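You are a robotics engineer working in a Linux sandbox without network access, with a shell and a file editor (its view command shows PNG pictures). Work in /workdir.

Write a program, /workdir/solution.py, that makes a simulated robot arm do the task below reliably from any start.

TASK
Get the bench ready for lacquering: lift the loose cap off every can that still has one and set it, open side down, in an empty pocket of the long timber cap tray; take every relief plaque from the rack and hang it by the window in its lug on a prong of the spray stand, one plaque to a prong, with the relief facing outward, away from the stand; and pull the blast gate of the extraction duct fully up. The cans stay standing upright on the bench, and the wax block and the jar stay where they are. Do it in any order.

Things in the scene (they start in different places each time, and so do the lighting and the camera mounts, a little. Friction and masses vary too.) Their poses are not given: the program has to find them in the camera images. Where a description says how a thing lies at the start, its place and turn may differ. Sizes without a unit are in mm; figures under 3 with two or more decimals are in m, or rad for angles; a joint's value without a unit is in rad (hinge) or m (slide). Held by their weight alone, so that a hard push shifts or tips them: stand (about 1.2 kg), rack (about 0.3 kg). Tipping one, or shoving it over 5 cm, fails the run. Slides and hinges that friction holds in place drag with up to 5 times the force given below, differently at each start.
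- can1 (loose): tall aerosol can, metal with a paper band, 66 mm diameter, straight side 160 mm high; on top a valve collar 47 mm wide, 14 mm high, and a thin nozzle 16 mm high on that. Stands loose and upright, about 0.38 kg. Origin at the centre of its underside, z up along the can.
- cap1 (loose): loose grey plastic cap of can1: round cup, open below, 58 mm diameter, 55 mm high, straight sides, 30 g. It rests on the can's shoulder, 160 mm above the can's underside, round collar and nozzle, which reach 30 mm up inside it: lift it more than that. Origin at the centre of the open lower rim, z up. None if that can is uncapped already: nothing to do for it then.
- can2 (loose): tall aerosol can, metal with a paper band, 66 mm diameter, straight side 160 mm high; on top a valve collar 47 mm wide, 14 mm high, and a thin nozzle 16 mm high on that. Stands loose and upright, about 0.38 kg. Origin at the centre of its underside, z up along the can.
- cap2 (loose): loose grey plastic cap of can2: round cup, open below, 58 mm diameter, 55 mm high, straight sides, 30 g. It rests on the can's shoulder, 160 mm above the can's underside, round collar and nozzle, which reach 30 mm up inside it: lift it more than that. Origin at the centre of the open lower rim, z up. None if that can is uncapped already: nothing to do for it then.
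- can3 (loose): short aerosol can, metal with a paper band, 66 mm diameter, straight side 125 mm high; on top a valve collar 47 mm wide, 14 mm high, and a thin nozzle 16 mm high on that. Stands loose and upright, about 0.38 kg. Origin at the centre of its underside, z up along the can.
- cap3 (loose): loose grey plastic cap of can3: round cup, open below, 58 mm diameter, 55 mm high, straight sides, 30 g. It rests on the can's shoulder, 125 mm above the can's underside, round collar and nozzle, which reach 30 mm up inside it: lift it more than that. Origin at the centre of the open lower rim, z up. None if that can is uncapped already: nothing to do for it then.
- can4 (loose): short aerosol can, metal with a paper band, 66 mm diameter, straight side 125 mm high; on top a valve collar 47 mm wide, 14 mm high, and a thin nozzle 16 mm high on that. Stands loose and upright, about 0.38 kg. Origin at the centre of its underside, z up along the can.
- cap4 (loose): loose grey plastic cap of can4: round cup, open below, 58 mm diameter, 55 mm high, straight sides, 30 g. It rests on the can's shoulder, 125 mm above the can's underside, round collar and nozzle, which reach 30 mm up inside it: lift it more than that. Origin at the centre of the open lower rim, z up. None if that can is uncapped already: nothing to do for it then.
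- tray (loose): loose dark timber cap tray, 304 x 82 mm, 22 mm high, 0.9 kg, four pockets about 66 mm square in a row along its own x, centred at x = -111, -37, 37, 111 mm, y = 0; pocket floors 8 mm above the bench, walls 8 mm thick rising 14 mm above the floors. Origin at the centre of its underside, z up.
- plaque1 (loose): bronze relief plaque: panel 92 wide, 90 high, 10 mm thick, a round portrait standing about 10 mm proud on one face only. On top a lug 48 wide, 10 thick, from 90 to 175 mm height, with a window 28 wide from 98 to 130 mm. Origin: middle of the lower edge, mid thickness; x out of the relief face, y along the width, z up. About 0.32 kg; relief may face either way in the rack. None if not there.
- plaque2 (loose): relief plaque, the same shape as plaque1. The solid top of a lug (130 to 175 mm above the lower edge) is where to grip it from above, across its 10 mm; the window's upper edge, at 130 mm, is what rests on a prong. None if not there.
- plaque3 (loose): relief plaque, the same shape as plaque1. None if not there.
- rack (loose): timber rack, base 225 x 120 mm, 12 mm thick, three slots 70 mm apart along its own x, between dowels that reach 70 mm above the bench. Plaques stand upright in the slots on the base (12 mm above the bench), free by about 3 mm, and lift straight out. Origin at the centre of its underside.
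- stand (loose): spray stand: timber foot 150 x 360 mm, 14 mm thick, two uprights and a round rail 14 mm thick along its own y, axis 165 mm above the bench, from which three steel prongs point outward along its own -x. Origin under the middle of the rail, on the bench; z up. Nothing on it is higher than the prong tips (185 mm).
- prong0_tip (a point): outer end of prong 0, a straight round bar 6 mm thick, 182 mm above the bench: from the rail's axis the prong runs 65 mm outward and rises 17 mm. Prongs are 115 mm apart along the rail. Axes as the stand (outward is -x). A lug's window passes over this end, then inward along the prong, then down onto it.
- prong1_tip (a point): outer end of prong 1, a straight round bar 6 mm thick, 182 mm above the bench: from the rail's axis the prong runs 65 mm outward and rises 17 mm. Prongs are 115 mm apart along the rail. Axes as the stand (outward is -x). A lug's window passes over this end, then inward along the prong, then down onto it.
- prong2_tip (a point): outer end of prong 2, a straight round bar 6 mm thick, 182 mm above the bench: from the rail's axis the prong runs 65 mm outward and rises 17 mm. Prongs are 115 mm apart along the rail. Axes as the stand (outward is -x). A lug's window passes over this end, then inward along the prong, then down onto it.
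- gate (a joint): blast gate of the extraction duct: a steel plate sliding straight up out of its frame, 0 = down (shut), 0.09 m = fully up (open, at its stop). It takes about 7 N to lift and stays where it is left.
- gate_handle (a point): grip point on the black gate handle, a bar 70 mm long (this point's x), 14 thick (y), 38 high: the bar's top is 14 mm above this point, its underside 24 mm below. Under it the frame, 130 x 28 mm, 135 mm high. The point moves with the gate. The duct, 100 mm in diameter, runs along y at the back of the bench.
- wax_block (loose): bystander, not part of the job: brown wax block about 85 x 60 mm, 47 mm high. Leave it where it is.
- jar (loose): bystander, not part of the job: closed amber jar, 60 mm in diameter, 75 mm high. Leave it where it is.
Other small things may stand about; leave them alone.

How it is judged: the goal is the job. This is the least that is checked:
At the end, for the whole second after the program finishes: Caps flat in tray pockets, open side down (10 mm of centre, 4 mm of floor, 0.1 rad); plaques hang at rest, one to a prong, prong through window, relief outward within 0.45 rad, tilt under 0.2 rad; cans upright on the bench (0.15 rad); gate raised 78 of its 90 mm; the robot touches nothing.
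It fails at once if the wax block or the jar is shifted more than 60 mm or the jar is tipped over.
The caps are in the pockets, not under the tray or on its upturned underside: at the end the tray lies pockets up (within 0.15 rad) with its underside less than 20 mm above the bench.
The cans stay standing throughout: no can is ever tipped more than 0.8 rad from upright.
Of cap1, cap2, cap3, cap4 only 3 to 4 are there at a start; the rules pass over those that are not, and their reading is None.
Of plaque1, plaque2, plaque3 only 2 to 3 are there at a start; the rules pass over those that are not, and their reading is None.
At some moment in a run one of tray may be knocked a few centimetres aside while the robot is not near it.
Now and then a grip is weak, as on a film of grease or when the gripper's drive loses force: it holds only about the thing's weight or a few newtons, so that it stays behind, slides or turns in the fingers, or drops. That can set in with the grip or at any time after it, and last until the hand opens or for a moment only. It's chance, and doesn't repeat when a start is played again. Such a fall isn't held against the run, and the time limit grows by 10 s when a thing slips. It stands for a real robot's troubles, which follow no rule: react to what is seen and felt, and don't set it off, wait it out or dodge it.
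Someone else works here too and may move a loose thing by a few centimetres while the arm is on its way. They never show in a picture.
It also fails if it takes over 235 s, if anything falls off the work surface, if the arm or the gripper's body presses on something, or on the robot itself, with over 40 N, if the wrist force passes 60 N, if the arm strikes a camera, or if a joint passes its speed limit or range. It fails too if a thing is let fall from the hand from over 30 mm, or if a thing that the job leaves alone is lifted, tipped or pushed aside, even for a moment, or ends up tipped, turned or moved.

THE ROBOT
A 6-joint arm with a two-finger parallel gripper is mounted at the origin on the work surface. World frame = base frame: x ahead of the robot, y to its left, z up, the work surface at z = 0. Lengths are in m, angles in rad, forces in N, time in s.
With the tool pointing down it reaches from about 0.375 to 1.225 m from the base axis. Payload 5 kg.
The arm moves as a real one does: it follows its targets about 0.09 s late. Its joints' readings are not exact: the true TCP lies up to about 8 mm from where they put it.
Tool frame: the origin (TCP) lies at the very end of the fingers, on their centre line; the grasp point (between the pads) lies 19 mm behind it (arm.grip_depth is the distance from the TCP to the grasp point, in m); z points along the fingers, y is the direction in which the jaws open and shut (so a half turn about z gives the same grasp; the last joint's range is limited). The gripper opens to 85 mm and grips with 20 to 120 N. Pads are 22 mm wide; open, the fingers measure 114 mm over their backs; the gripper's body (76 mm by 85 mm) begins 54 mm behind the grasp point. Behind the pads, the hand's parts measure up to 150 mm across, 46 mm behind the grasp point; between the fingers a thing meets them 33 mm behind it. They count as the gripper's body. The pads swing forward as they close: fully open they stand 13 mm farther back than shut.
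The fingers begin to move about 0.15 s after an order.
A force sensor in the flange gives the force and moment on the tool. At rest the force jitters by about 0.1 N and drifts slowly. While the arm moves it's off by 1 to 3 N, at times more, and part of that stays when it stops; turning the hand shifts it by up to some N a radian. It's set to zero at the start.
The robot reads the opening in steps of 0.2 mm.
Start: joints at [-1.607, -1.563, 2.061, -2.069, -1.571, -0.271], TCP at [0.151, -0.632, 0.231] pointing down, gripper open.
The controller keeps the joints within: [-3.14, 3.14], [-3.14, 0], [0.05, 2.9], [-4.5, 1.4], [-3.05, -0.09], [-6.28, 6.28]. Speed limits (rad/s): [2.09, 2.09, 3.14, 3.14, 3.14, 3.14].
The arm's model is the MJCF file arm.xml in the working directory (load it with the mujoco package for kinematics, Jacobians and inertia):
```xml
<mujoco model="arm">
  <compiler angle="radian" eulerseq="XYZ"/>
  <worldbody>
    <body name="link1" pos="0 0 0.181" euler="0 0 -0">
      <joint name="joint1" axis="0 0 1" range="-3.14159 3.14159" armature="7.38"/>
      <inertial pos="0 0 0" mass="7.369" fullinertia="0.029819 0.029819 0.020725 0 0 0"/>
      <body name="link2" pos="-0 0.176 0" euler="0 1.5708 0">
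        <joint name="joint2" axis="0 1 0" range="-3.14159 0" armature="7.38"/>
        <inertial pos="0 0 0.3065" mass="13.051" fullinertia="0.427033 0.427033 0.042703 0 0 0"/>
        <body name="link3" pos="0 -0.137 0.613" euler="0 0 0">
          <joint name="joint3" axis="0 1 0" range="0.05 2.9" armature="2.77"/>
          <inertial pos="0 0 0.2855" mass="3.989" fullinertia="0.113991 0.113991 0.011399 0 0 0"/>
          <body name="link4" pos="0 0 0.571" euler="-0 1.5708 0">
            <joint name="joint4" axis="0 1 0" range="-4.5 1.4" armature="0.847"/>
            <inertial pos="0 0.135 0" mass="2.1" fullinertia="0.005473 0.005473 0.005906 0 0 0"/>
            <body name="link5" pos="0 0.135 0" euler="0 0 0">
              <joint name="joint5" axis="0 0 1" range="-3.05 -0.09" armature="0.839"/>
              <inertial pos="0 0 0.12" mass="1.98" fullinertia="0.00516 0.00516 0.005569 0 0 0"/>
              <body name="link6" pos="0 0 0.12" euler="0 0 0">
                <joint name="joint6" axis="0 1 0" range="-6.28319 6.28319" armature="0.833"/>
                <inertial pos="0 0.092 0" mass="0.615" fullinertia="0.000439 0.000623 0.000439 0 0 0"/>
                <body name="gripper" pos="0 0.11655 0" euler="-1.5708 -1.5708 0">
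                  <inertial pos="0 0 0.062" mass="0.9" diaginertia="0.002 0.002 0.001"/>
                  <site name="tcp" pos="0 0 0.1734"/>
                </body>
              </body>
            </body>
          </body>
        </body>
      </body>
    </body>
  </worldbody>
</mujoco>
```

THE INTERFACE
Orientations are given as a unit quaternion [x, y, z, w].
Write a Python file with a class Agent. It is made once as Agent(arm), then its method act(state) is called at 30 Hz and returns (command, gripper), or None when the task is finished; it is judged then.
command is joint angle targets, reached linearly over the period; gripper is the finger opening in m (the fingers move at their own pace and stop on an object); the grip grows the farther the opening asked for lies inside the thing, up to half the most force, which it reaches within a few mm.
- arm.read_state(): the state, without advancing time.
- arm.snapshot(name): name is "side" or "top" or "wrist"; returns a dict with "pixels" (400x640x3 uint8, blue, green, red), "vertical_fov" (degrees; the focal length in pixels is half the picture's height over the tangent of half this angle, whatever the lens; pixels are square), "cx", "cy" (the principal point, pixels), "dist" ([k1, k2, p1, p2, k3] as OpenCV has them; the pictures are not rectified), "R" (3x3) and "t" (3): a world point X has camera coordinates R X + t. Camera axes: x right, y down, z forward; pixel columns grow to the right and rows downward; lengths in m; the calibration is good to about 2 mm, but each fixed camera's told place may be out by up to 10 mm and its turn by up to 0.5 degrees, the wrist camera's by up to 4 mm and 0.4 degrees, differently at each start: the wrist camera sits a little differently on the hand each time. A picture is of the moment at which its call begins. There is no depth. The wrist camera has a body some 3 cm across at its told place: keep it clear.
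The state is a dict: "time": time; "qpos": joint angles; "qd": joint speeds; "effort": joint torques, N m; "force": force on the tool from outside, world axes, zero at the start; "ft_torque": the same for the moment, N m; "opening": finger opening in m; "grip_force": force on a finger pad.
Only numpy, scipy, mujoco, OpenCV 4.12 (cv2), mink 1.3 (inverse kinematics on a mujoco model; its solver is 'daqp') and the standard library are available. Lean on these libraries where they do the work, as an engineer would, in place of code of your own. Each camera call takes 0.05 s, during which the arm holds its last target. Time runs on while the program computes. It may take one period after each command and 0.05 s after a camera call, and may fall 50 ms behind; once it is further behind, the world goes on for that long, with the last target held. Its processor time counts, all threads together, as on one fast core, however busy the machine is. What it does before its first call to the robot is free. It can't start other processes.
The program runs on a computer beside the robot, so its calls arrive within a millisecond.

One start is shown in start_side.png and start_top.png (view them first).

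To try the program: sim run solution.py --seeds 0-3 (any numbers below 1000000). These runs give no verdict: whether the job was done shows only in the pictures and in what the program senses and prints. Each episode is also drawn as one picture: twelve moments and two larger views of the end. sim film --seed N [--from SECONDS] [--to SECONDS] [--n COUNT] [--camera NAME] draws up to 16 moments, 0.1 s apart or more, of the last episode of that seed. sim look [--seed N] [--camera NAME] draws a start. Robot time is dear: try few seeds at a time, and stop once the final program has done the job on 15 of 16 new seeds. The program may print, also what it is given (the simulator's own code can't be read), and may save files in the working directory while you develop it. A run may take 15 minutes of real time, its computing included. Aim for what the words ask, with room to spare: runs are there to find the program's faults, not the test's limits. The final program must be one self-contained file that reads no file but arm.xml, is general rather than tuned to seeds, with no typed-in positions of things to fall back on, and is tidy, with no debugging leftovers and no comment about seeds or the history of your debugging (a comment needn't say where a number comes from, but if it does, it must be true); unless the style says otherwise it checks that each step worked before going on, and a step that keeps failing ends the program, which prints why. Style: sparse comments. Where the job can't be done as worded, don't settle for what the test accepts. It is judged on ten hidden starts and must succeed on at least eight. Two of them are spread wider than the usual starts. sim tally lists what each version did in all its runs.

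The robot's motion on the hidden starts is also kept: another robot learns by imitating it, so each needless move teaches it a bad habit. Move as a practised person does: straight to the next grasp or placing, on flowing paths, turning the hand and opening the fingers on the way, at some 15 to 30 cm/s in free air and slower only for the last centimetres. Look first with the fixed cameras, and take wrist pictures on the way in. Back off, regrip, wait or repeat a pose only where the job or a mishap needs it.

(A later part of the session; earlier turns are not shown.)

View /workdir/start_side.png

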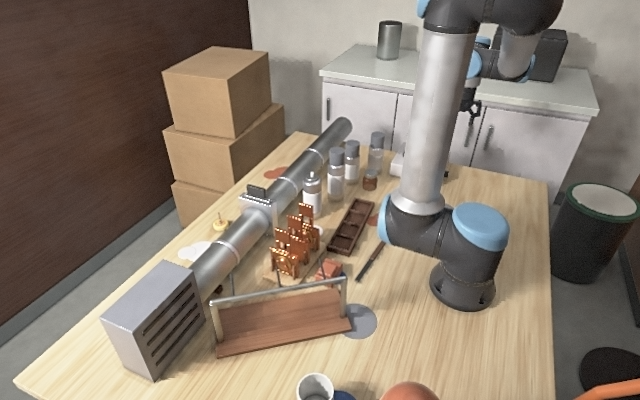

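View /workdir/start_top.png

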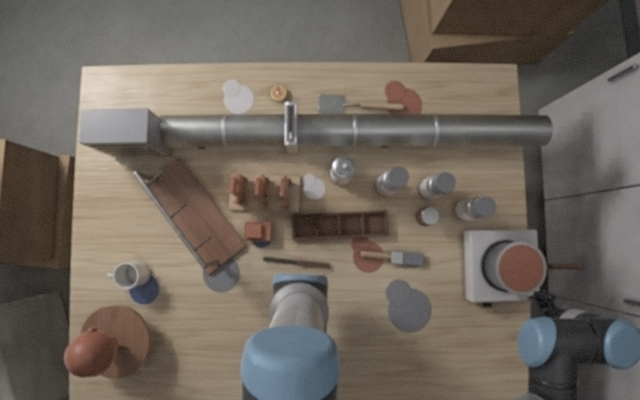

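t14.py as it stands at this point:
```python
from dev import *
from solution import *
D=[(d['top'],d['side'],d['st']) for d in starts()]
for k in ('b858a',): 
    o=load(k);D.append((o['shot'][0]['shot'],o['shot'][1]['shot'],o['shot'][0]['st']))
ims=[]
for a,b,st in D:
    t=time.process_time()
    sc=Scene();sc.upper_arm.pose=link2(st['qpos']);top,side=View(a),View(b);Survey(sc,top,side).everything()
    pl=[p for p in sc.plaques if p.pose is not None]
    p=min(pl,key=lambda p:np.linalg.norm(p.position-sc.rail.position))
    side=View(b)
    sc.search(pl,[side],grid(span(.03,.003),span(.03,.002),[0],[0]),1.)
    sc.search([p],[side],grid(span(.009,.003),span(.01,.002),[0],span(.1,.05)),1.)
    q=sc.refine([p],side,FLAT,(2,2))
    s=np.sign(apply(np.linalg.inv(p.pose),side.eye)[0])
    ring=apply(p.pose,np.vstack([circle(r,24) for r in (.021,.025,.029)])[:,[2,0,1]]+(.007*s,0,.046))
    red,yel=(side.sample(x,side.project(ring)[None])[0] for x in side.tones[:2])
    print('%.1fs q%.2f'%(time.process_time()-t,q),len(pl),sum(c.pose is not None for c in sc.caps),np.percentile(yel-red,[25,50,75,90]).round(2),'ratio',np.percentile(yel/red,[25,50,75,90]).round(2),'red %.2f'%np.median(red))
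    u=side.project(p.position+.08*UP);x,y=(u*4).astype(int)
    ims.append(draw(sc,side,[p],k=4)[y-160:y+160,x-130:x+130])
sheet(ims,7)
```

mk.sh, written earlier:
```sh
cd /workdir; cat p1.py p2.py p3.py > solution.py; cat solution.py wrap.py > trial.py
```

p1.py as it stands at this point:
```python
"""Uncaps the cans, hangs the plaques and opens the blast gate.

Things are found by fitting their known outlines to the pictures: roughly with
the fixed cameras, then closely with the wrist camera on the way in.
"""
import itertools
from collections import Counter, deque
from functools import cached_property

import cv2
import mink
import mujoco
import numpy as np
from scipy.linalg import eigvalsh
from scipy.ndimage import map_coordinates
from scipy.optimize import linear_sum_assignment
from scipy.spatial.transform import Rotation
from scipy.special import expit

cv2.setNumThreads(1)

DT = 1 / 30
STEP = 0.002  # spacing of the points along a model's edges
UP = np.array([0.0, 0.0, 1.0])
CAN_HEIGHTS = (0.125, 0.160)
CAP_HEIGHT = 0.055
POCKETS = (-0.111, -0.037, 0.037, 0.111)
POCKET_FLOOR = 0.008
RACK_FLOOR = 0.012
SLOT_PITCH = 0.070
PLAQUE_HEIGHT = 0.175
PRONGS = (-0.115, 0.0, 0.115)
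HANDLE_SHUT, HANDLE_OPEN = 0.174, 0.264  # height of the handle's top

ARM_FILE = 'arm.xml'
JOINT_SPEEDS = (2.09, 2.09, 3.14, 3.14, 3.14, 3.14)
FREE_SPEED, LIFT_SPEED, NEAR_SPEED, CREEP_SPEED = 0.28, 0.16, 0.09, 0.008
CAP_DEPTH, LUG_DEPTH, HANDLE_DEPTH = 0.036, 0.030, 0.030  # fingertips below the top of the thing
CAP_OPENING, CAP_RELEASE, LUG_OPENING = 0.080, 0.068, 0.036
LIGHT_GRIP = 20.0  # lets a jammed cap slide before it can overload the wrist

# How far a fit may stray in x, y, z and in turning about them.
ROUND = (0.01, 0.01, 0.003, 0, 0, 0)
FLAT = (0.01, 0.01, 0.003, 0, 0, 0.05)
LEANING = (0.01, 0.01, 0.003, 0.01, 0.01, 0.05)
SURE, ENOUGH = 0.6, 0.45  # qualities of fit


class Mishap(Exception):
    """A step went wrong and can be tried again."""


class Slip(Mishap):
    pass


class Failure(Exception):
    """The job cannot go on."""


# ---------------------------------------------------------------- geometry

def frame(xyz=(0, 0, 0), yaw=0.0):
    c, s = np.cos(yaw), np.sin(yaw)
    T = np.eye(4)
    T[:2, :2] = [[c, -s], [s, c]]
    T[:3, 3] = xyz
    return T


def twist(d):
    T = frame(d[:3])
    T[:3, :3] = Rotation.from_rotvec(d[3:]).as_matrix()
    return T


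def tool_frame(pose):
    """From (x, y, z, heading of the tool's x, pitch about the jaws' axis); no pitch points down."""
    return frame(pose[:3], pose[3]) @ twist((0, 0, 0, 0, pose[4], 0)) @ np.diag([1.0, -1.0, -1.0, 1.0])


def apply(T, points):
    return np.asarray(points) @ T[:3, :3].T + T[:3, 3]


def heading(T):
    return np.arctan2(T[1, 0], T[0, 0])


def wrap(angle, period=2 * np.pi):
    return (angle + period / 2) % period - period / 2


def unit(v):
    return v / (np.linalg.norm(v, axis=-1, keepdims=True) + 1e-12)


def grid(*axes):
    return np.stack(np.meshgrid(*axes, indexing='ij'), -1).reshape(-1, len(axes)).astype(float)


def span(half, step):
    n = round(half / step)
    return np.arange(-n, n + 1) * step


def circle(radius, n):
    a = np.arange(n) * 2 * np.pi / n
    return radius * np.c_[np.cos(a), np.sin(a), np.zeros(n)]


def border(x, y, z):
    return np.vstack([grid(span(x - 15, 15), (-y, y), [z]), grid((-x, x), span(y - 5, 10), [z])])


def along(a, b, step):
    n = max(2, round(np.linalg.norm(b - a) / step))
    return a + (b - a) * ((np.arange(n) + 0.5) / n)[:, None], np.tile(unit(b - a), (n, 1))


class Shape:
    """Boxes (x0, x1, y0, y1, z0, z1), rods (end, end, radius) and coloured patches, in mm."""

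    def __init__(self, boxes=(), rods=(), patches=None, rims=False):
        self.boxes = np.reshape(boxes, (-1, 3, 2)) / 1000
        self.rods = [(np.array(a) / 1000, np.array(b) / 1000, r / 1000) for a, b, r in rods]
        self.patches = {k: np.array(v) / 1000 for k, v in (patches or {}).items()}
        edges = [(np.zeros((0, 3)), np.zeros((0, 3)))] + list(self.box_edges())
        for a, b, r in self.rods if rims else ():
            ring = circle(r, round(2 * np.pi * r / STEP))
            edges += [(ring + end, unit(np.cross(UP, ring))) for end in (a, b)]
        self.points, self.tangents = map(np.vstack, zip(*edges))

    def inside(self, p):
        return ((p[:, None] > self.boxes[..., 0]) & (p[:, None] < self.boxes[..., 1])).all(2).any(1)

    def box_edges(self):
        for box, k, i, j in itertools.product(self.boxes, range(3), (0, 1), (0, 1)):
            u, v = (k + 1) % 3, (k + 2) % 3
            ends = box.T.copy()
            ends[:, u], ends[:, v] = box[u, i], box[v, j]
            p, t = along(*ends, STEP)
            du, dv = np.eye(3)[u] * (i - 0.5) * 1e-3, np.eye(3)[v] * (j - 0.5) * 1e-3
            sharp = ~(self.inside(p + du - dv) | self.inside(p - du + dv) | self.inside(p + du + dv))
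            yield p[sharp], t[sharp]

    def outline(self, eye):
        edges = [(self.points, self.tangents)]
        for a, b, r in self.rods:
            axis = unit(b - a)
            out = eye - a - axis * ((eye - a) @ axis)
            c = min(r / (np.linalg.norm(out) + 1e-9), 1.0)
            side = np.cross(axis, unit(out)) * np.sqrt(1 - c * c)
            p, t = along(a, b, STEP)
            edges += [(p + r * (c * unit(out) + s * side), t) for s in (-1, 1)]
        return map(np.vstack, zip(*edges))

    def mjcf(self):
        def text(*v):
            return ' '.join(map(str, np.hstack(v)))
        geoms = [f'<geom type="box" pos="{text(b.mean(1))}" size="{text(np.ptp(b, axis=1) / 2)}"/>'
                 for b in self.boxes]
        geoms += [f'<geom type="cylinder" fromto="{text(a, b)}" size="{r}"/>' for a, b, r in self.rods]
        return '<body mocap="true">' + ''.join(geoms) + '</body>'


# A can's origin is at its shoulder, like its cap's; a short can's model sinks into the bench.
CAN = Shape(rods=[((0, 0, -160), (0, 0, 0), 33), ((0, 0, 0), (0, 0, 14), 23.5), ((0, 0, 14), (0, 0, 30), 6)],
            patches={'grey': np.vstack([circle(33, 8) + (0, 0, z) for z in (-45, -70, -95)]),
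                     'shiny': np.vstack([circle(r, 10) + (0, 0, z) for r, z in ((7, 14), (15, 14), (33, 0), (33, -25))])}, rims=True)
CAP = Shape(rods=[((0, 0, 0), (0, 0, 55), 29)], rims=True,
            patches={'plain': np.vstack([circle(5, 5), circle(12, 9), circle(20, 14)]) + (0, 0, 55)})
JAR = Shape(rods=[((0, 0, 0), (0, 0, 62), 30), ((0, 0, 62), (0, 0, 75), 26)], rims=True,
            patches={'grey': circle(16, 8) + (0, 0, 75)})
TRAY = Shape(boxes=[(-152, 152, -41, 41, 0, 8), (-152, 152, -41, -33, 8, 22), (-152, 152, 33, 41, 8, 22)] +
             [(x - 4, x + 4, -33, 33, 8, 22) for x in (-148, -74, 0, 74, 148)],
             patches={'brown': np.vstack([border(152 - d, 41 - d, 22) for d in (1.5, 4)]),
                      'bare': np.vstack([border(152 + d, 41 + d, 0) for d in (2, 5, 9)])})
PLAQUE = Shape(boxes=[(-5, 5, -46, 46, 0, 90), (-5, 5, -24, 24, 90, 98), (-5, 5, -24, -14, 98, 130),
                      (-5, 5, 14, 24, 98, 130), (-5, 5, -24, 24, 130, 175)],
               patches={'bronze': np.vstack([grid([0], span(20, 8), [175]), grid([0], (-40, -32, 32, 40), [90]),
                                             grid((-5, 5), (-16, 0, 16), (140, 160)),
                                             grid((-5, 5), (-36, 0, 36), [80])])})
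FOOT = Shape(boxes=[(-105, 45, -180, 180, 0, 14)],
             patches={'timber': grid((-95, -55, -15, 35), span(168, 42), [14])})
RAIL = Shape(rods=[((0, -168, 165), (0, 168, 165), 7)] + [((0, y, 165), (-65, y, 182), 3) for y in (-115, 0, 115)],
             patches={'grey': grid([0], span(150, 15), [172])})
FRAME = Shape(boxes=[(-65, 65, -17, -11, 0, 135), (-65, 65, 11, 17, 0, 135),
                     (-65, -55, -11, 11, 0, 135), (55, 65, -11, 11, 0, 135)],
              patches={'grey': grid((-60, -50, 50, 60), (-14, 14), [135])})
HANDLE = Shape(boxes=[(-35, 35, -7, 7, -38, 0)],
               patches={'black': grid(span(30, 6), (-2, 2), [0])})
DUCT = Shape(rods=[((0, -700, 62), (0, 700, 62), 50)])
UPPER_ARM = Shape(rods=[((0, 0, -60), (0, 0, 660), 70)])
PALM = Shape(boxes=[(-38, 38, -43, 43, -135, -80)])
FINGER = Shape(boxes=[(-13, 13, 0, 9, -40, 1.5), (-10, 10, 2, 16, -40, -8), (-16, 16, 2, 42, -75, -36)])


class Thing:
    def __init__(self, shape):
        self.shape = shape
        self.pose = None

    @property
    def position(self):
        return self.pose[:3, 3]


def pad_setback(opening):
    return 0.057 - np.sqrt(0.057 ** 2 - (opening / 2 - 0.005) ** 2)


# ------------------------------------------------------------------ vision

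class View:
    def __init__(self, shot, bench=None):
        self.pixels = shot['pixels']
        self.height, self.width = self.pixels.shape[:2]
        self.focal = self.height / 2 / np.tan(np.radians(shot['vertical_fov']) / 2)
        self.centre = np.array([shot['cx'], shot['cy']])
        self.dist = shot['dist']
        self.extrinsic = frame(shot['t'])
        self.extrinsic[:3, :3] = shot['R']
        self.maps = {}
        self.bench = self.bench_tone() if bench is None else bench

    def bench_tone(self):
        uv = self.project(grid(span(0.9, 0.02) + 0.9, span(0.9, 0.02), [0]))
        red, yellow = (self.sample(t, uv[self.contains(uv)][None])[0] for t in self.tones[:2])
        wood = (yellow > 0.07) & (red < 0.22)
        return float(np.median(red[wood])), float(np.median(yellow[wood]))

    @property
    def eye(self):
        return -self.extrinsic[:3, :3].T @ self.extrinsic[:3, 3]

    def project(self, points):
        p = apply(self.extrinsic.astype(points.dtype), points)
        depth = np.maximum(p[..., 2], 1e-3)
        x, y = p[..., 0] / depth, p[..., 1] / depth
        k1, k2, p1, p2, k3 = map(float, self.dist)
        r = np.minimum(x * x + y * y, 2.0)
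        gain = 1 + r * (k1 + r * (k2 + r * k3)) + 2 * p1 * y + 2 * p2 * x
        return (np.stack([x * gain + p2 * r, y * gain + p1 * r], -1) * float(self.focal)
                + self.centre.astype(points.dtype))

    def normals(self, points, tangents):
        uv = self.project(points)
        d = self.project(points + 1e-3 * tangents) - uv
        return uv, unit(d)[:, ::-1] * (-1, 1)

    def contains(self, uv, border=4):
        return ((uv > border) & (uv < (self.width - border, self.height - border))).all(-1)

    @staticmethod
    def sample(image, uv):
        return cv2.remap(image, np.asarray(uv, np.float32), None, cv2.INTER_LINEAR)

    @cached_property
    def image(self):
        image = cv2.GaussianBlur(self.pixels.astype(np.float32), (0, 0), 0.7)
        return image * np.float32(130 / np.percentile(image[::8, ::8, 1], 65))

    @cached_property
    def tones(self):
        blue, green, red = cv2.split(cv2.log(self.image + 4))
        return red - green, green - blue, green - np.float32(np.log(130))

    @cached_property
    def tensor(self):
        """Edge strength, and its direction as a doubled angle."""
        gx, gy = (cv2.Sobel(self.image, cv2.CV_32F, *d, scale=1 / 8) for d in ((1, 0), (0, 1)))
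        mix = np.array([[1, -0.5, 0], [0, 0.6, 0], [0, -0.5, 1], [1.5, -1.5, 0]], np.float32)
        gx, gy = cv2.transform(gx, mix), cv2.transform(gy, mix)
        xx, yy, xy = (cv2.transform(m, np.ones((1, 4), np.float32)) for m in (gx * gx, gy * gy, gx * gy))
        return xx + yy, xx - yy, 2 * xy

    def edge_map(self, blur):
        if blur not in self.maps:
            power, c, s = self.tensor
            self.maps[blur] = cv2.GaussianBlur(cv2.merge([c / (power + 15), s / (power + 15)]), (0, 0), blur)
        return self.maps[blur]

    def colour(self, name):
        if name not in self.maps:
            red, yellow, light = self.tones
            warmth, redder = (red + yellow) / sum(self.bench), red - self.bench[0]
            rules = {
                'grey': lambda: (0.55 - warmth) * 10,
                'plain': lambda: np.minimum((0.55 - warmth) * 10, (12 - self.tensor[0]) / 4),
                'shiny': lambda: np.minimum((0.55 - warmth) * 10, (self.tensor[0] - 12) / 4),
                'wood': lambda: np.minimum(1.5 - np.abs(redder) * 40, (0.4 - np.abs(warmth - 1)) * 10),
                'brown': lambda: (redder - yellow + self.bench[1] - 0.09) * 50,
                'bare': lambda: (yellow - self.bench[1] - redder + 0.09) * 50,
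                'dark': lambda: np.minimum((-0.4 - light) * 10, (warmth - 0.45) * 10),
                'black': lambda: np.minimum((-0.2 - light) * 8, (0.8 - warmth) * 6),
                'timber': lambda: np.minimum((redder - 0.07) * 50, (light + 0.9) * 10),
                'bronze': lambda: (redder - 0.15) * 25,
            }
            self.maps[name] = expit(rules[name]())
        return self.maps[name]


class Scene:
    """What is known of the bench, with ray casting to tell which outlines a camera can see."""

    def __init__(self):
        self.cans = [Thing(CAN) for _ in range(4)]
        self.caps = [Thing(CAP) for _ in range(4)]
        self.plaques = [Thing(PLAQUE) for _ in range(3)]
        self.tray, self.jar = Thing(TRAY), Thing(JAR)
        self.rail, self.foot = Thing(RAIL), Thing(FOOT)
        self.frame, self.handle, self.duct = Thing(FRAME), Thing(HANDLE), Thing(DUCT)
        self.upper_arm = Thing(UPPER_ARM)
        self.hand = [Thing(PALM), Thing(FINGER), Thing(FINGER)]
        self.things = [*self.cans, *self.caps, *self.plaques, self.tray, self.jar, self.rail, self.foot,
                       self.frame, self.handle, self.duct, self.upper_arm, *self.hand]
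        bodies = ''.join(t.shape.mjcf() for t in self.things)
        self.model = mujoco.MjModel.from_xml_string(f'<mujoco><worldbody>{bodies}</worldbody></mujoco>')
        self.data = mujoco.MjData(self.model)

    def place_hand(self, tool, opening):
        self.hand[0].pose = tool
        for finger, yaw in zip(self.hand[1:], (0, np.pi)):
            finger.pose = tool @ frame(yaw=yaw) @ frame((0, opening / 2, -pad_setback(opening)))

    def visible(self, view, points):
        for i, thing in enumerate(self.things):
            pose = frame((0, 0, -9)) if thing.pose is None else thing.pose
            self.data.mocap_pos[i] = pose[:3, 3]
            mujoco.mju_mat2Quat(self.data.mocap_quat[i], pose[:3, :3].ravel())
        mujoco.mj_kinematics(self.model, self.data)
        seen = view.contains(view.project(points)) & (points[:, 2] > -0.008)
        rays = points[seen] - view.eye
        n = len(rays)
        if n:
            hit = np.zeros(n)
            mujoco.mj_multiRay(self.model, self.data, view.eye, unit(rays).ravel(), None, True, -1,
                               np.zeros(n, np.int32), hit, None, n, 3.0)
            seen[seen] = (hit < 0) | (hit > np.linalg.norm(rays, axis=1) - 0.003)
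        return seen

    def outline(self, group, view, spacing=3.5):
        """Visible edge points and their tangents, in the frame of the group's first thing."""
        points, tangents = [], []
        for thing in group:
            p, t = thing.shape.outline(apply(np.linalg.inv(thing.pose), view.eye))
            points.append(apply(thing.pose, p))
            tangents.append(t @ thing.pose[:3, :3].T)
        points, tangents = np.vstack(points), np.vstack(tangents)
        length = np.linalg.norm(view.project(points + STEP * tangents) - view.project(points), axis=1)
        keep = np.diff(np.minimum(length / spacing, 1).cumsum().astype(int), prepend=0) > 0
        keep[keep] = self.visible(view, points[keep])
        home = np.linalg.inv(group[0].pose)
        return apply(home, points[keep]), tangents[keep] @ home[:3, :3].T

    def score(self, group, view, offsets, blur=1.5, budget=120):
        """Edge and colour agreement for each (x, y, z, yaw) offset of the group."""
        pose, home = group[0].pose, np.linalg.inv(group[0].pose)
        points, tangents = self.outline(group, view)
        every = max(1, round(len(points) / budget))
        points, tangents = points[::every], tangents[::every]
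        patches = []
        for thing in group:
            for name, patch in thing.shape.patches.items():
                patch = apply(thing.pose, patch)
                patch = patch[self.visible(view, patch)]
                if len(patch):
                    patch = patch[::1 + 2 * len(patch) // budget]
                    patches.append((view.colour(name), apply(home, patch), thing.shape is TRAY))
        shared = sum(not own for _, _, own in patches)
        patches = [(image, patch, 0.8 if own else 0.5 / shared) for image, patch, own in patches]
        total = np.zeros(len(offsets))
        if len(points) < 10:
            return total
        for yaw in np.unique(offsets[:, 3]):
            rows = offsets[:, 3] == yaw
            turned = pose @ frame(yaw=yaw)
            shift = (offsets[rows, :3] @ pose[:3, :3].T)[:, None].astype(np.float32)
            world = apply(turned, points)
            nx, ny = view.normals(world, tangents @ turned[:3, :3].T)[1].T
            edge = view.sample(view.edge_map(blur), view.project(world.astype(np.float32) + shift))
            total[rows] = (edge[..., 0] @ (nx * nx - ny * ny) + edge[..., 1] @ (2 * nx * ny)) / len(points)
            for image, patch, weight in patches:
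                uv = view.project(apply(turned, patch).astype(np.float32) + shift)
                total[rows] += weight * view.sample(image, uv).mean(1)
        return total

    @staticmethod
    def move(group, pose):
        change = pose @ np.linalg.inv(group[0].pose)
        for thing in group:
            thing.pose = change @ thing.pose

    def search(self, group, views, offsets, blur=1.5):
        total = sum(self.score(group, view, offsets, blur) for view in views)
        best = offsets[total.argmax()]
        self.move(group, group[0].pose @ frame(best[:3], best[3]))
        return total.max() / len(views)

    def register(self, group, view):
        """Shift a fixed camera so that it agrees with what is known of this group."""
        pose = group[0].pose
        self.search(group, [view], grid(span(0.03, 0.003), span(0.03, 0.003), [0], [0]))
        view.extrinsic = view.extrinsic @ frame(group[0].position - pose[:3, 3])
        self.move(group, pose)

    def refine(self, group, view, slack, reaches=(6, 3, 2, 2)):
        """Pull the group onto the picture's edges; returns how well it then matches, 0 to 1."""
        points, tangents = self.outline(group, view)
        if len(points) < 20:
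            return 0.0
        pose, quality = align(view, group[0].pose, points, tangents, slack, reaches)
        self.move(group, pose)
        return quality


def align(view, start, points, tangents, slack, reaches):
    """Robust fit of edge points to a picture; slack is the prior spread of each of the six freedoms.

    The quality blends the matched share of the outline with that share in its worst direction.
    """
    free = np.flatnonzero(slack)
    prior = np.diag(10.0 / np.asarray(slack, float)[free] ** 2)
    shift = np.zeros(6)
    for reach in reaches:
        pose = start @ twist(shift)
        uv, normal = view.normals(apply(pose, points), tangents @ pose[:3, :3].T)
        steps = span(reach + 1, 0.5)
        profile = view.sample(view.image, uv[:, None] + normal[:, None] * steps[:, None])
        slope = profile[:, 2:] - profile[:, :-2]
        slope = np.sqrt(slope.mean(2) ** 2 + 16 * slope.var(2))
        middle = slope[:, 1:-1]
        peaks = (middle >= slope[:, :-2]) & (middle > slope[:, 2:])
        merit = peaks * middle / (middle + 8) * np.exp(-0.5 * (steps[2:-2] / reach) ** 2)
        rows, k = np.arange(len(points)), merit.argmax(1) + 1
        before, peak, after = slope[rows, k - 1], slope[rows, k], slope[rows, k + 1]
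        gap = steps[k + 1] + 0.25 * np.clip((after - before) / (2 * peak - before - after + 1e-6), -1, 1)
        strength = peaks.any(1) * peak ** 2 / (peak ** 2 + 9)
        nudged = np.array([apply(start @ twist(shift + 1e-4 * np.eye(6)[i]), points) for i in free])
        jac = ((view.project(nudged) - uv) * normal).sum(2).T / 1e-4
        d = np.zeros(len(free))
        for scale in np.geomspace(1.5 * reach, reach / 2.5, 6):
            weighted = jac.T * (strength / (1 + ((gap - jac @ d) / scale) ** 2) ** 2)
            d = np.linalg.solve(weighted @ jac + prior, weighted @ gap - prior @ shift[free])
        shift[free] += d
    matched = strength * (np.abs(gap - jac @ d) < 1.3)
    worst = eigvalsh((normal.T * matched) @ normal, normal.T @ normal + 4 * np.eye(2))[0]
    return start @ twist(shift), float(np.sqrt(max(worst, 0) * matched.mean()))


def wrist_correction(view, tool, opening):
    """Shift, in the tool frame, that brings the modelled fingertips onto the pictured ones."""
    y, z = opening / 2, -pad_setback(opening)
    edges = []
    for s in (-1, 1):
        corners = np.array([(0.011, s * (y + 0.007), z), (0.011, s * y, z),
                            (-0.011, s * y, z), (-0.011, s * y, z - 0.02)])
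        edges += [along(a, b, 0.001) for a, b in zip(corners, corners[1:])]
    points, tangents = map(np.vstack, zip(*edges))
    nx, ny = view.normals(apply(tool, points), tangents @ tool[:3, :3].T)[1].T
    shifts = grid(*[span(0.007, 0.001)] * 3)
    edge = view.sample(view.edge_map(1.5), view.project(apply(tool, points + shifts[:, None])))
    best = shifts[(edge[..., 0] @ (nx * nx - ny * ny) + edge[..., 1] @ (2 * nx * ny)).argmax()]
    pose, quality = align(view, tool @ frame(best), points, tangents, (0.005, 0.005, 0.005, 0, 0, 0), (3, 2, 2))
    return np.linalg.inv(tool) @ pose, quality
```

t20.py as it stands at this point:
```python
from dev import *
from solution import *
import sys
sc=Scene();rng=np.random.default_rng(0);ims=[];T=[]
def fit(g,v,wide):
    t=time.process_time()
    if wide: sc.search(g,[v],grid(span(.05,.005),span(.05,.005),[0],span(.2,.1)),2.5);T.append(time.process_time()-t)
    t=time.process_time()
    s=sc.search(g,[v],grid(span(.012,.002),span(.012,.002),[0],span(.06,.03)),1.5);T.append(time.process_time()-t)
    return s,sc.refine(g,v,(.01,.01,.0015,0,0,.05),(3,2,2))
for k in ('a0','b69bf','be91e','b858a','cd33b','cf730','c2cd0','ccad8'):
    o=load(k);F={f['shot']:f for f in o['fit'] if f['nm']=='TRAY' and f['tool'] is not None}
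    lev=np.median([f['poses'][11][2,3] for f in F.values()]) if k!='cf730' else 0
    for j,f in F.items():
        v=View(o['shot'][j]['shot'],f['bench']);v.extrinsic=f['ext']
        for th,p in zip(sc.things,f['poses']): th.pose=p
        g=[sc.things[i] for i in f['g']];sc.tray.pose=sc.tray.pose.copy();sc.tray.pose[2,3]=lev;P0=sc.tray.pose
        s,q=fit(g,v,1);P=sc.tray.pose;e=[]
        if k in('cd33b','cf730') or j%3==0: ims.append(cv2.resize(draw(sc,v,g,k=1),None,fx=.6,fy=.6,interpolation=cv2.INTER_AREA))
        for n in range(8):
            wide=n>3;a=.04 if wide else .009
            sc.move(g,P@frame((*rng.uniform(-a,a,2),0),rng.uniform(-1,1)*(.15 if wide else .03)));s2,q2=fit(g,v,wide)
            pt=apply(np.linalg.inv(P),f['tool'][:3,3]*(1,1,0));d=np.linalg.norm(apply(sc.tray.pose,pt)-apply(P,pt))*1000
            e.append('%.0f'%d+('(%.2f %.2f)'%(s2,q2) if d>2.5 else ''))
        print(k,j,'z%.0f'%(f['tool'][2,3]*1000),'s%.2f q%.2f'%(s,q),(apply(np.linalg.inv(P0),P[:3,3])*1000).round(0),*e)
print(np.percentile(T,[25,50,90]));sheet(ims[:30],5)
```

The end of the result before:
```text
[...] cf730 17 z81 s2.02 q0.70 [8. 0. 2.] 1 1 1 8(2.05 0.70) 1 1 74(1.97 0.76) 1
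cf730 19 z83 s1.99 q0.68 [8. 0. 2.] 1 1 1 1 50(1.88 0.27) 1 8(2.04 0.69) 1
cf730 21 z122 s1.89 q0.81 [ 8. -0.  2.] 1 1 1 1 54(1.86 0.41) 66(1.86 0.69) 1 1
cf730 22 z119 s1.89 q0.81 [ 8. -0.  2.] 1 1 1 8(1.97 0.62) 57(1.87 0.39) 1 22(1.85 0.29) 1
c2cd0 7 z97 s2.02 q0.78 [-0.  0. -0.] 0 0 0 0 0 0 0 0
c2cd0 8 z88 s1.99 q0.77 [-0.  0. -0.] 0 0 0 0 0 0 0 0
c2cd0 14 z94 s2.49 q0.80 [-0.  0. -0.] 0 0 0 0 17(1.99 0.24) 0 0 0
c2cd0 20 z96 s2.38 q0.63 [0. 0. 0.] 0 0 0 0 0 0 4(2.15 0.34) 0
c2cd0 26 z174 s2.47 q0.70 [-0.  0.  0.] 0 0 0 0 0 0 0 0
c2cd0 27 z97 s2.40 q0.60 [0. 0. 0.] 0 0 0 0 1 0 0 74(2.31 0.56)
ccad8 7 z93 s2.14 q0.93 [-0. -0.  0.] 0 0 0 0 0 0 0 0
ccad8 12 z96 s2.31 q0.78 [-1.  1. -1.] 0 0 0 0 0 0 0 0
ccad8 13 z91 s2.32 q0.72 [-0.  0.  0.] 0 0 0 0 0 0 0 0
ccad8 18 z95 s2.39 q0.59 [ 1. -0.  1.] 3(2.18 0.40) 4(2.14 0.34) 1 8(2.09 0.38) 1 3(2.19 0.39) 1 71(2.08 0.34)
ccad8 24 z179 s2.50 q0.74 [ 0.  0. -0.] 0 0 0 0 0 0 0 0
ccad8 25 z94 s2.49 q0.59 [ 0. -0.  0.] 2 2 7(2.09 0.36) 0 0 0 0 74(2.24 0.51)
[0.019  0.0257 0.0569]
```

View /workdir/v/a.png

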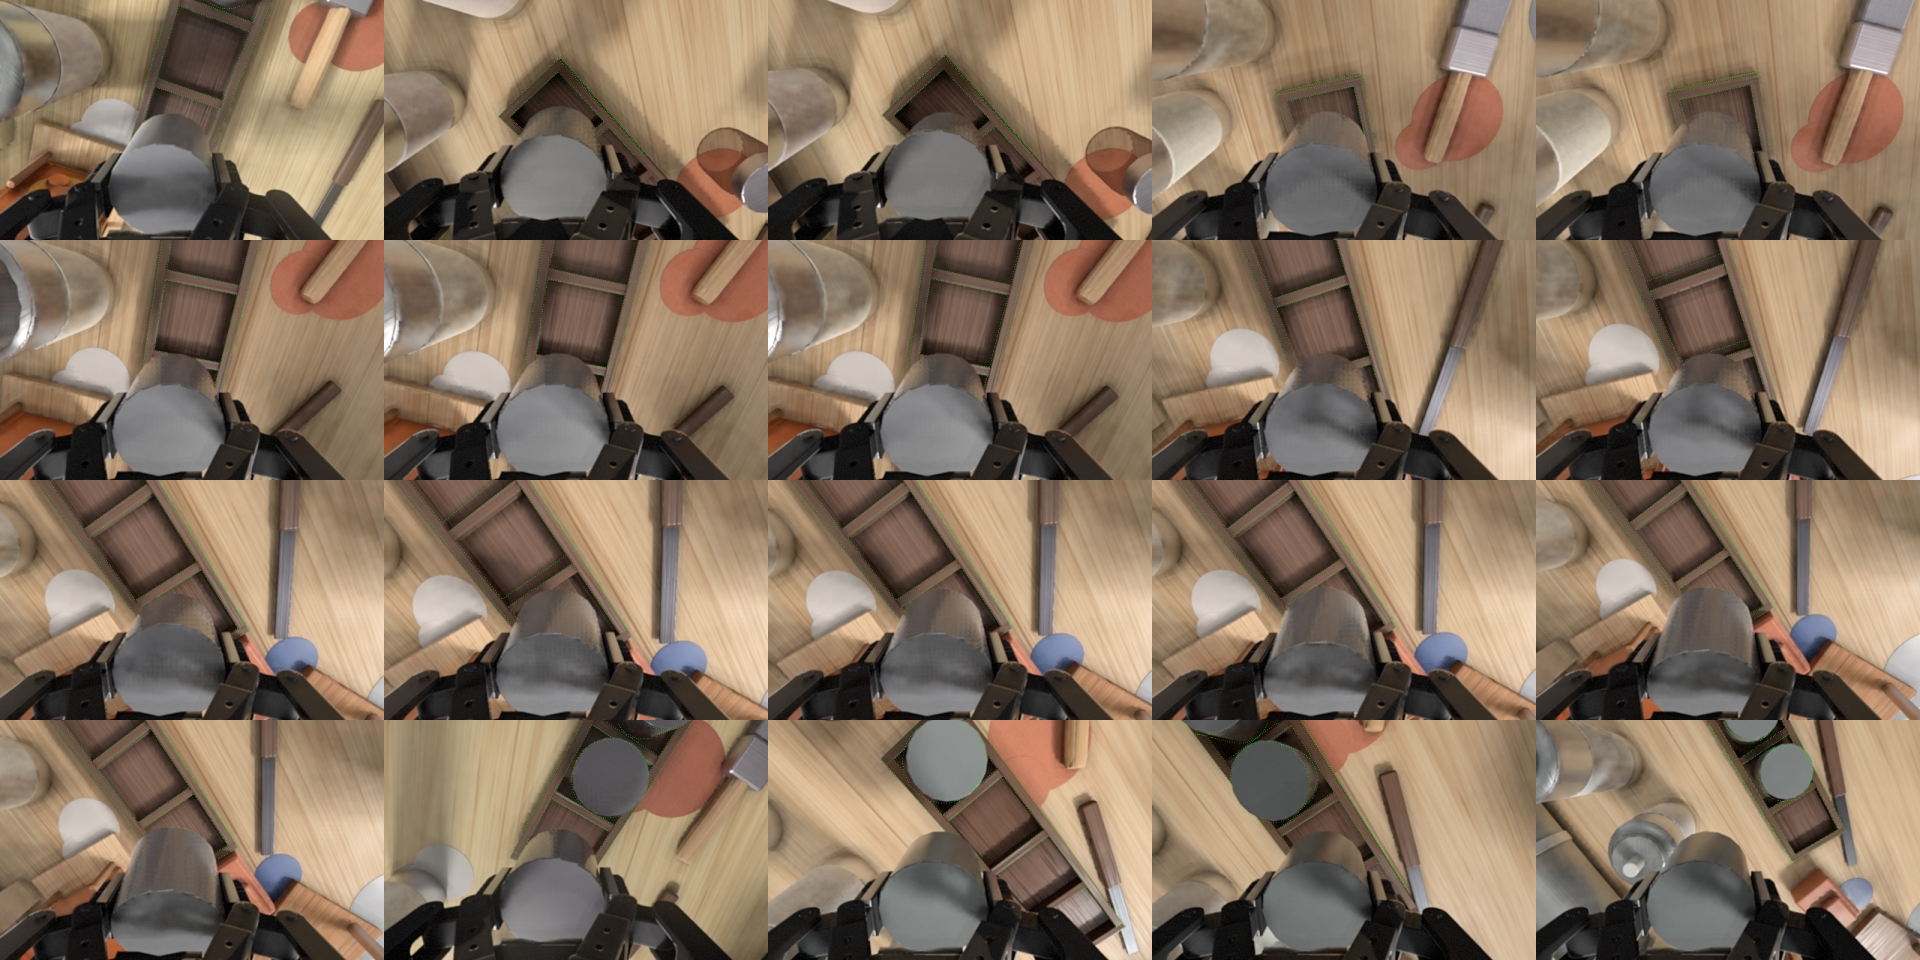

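```bash
cd /workdir && python - <<'E'
s=open('p1.py').read()
a=s.index("    def score(");b=s.index("    @staticmethod\n    def move(")
s=s[:a]+'''    def patches(self, group, view, budget):
        """Colour maps, visible points and weights; a thing with a weight of its own gets it for each patch."""
        found = []
        for thing in group:
            for name, patch in thing.shape.patches.items():
                patch = apply(thing.pose, patch)
                patch = patch[self.visible(view, patch)]
                if len(patch):
                    patch = apply(np.linalg.inv(group[0].pose), patch[::1 + 3 * len(patch) // budget])
                    found.append((view.colour(name), patch, thing.shape.weight))
        shared = sum(not weight for _, _, weight in found)
        return [(image, patch, weight or 0.5 / shared) for image, patch, weight in found]

    def score(self, group, view, offsets, blur=1.5, budget=120):
        """Edge and colour agreement for each (x, y, z, yaw) offset of the group."""
        pose = group[0].pose
        points, tangents = self.outline(group, view)
        total = np.zeros(len(offsets))
        if len(points) < 10:
            return total
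        every = max(1, round(len(points) / budget))
        points, tangents = points[::every], tangents[::every]
        patches = self.patches(group, view, budget)
        for yaw in np.unique(offsets[:, 3]):
            rows = offsets[:, 3] == yaw
            turned = pose @ frame(yaw=yaw)
            shift = (offsets[rows, :3] @ pose[:3, :3].T)[:, None].astype(np.float32)
            world = apply(turned, points)
            normal = view.normals(world, tangents @ turned[:3, :3].T)[1]
            rarity = (normal @ np.linalg.inv(normal.T @ normal / len(normal) + 0.05 * np.eye(2)) * normal).sum(1)
            nx, ny = normal.T * np.sqrt(rarity / rarity.sum())
            edge = view.sample(view.edge_map(blur), view.project(world.astype(np.float32) + shift))
            total[rows] = edge[..., 0] @ (nx * nx - ny * ny) + edge[..., 1] @ (2 * nx * ny)
            for image, patch, weight in patches:
                uv = view.project(apply(turned, patch).astype(np.float32) + shift)
                total[rows] += weight * view.sample(image, uv).mean(1)
        return total

'''+s[b:]
s=s.replace("patches=None, rims=False):","patches=None, rims=False, weight=None):\n        self.weight = weight")
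s=s.replace("for d in (2, 5, 9)])})","for d in (2, 5, 9)])}, weight=0.6)")
open('p1.py','w').write(s)
s=open('t20.py').read()
s=s.replace("    return s,sc.refine(g,v,(.01,.01,.0015,0,0,.05),(3,2,2))","""    P=g[0].pose;O=[]
    for d in (0,-.008,.008):
        sc.move(g,P@frame((d,0,0)));O.append((sc.refine(g,v,(.01,.01,.0015,0,0,.05),(3,2,2)),g[0].pose))
        if O[0][0]>.75: break
    q,P=max(O,key=lambda o:o[0]);sc.move(g,P)
    return s,q""").replace("span(.06,.03)","span(.04,.04)")
open('t20.py','w').write(s)
E
sh mk.sh; python t20.py; python t14.py
```

```text
a0 7 z181 s1.35 q0.44 [ 8. -9. -0.] 19(1.35 0.59) 1 19(1.38 0.58) 19(1.37 0.60) 66(0.00 0.00) 48(1.61 0.59) 47(1.66 0.63) 53(1.61 0.61)
a0 8 z104 s1.56 q0.77 [ 0. -0. -1.] 0 0 1 0 0 0 0 0
a0 13 z209 s1.60 q0.78 [ 0. -0. -1.] 1 1 1 1 1 1 1 73(1.62 0.74)
a0 14 z105 s1.51 q0.74 [ 0.  0. -1.] 0 0 2 0 0 19(1.30 0.33) 0 2
a0 19 z198 s2.17 q0.87 [ 0. -0. -1.] 1 1 1 1 1 1 1 1
a0 20 z108 s1.95 q0.69 [ 1. -0. -1.] 0 0 1 1 1 0 1 1
b69bf 7 z98 s1.79 q0.88 [-0. -0.  0.] 0 0 0 0 0 0 0 0
b69bf 8 z84 s1.78 q0.80 [0. 0. 1.] 0 0 0 0 0 0 0 0
b69bf 14 z98 s2.28 q0.88 [-0. -0.  0.] 0 0 0 0 0 0 0 0
b69bf 19 z202 s2.22 q0.82 [ 0. -0. -0.] 0 0 0 0 0 0 0 0
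b69bf 20 z96 s2.21 q0.70 [ 1. -0.  1.] 0 0 0 0 72(1.97 0.59) 0 72(2.00 0.59) 0
be91e 7 z96 s1.64 q0.84 [-0.  8.  0.] 0 0 0 0 121(0.00 0.00) 19(0.85 0.24) 29(0.83 0.31) 6(1.55 0.51)
be91e 8 z82 s1.73 q0.75 [-0.  2.  1.] 0 0 0 0 0 0 0 0
be91e 14 z97 s2.17 q0.77 [0. 0. 0.] 0 0 0 0 3(1.85 0.54) 0 0 0
be91e 20 z96 s2.25 q0.72 [0. 0. 0.] 0 0 0 0 0 0 0 74(1.85 0.52)
be91e 26 z97 s2.17 q0.72 [ 0. -0.  0.] 0 0 0 0 0 0 0 0
b858a 7 z97 s1.60 q0.72 [-0. -0.  0.] 0 0 0 0 0 0 0 0
b858a 8 z88 s1.59 q0.58 [-0. -0.  0.] 0 0 1 1 0 1 1 0
b858a 14 z98 s2.18 q0.80 [0. 0. 0.] 0 0 0 0 0 0 0 0
b858a 20 z202 s2.10 q0.71 [1. 0. 0.] 0 0 0 0 0 5(1.83 0.39) 0 0
b858a 21 z96 s1.54 q0.75 [-0.  0. -1.] 0 0 0 0 0 0 0 28(1.32 0.27)
cd33b 7 z97 s1.69 q0.87 [-9.  0.  1.] 0 0 0 0 0 0 0 0
cd33b 9 z91 s1.71 q0.86 [-8.  0.  1.] 0 0 0 0 0 0 0 0
cf730 6 z97 s1.44 q0.49 [ 0. 15.  0.] 1 1 1 1 1 1 1 1
cf730 7 z87 s1.47 q0.71 [-1.  8. -0.] 0 0 0 1 1 0 0 0
cf730 9 z96 s1.58 q0.84 [9. 6. 1.] 0 0 0 0 0 0 0 0
cf730 10 z82 s1.52 q0.62 [9. 6. 2.] 2 2 2 2 2 2 26(1.28 0.22) 0
cf730 11 z82 s1.53 q0.53 [9. 5. 1.] 8(1.56 0.51) 3(1.67 0.72) 2 2 2 2 0 2
cf730 12 z86 s1.60 q0.75 [8. 1. 2.] 2 2 2 2 2 2 2 74(1.47 0.88)
cf730 13 z82 s1.58 q0.68 [9. 4. 2.] 1 1 1 1 1 1 74(1.47 0.72) 25(1.24 0.26)
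cf730 14 z83 s1.67 q0.78 [8. 0. 2.] 0 1 1 0 0 1 0 1
cf730 16 z67 s1.55 q0.56 [7. 0. 2.] 1 1 1 1 1 74(1.67 0.73) 1 63(1.35 0.39)
cf730 17 z81 s1.64 q0.70 [8. 0. 2.] 1 1 1 1 1 1 74(1.56 0.70) 1
cf730 19 z83 s1.60 q0.68 [8. 0. 2.] 1 1 1 1 74(1.57 0.76) 1 1 1
cf730 21 z122 s1.50 q0.79 [ 8. -0.  2.] 1 1 1 1 74(1.50 0.75) 74(1.50 0.75) 1 1
cf730 22 z119 s1.63 q0.81 [ 8. -0.  2.] 1 1 1 1 1 1 1 1
c2cd0 7 z97 s1.64 q0.78 [-0.  0. -0.] 0 0 0 0 0 0 0 0
c2cd0 8 z88 s1.61 q0.77 [-0.  0. -0.] 0 0 0 0 0 0 0 0
c2cd0 14 z94 s2.10 q0.80 [-0.  0. -0.] 0 0 0 0 0 0 0 0
c2cd0 20 z96 s2.11 q0.63 [0. 0. 0.] 0 0 0 0 0 0 1 0
c2cd0 26 z174 s2.13 q0.70 [-0.  0.  0.] 0 0 0 0 0 0 0 0
c2cd0 27 z97 s2.03 q0.60 [0. 0. 0.] 0 0 0 0 0 0 0 74(1.94 0.55)
ccad8 7 z93 s1.77 q0.93 [-0. -0.  0.] 0 0 0 0 0 0 0 0
ccad8 12 z96 s1.88 q0.77 [-1.  1. -1.] 0 0 0 0 0 0 0 0
ccad8 13 z91 s2.01 q0.72 [-0.  0.  0.] 0 0 0 0 0 0 0 0
ccad8 18 z95 s2.00 q0.59 [ 1. -0.  1.] 3(1.80 0.40) 0 1 1 1 0 1 63(1.72 0.34)
ccad8 24 z179 s2.13 q0.74 [ 0.  0. -0.] 0 0 0 0 0 0 0 0
ccad8 25 z94 s2.08 q0.56 [ 2. -0.  0.] 1 0 2 2 2 0 2 72(1.88 0.52)
[0.0121 0.0173 0.0561]
2.7s q0.73 3 4 [-0.22 -0.21 -0.21 -0.2 ] ratio [0.55 0.62 0.63 0.64] red 0.54
2.6s q0.68 3 3 [-0.03 -0.01  0.03  0.04] ratio [0.94 0.99 1.09 1.11] red 0.41
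3.0s q0.66 2 4 [-0.15 -0.14 -0.13 -0.13] ratio [0.67 0.72 0.73 0.74] red 0.50
2.8s q0.81 2 3 [-0.05 -0.03  0.01  0.04] ratio [0.87 0.93 1.03 1.09] red 0.43
2.2s q0.71 2 4 [-0.11 -0.1  -0.09 -0.08] ratio [0.75 0.78 0.81 0.82] red 0.46
2.9s q0.80 2 3 [-0.01  0.03  0.06  0.08] ratio [0.98 1.08 1.18 1.29] red 0.38
2.8s q0.61 3 3 [-0.16 -0.14 -0.13 -0.12] ratio [0.67 0.74 0.76 0.77] red 0.53
2.8s q0.62 2 4 [0.   0.03 0.07 0.09] ratio [1.02 1.09 1.21 1.26] red 0.36
2.7s q0.61 2 4 [-0.07 -0.05 -0.02 -0.  ] ratio [0.8  0.87 0.95 1.  ] red 0.36
2.3s q0.58 3 4 [-0.15 -0.14 -0.13 -0.12] ratio [0.64 0.66 0.67 0.68] red 0.42
2.6s q0.67 2 3 [-0.03 -0.    0.02  0.05] ratio [0.92 0.99 1.05 1.14] red 0.39
2.5s q0.70 3 4 [-0.08 -0.04 -0.    0.02] ratio [0.81 0.89 0.99 1.07] red 0.38
2.8s q0.78 2 3 [-0.06 -0.03  0.    0.05] ratio [0.86 0.93 1.01 1.1 ] red 0.43
```

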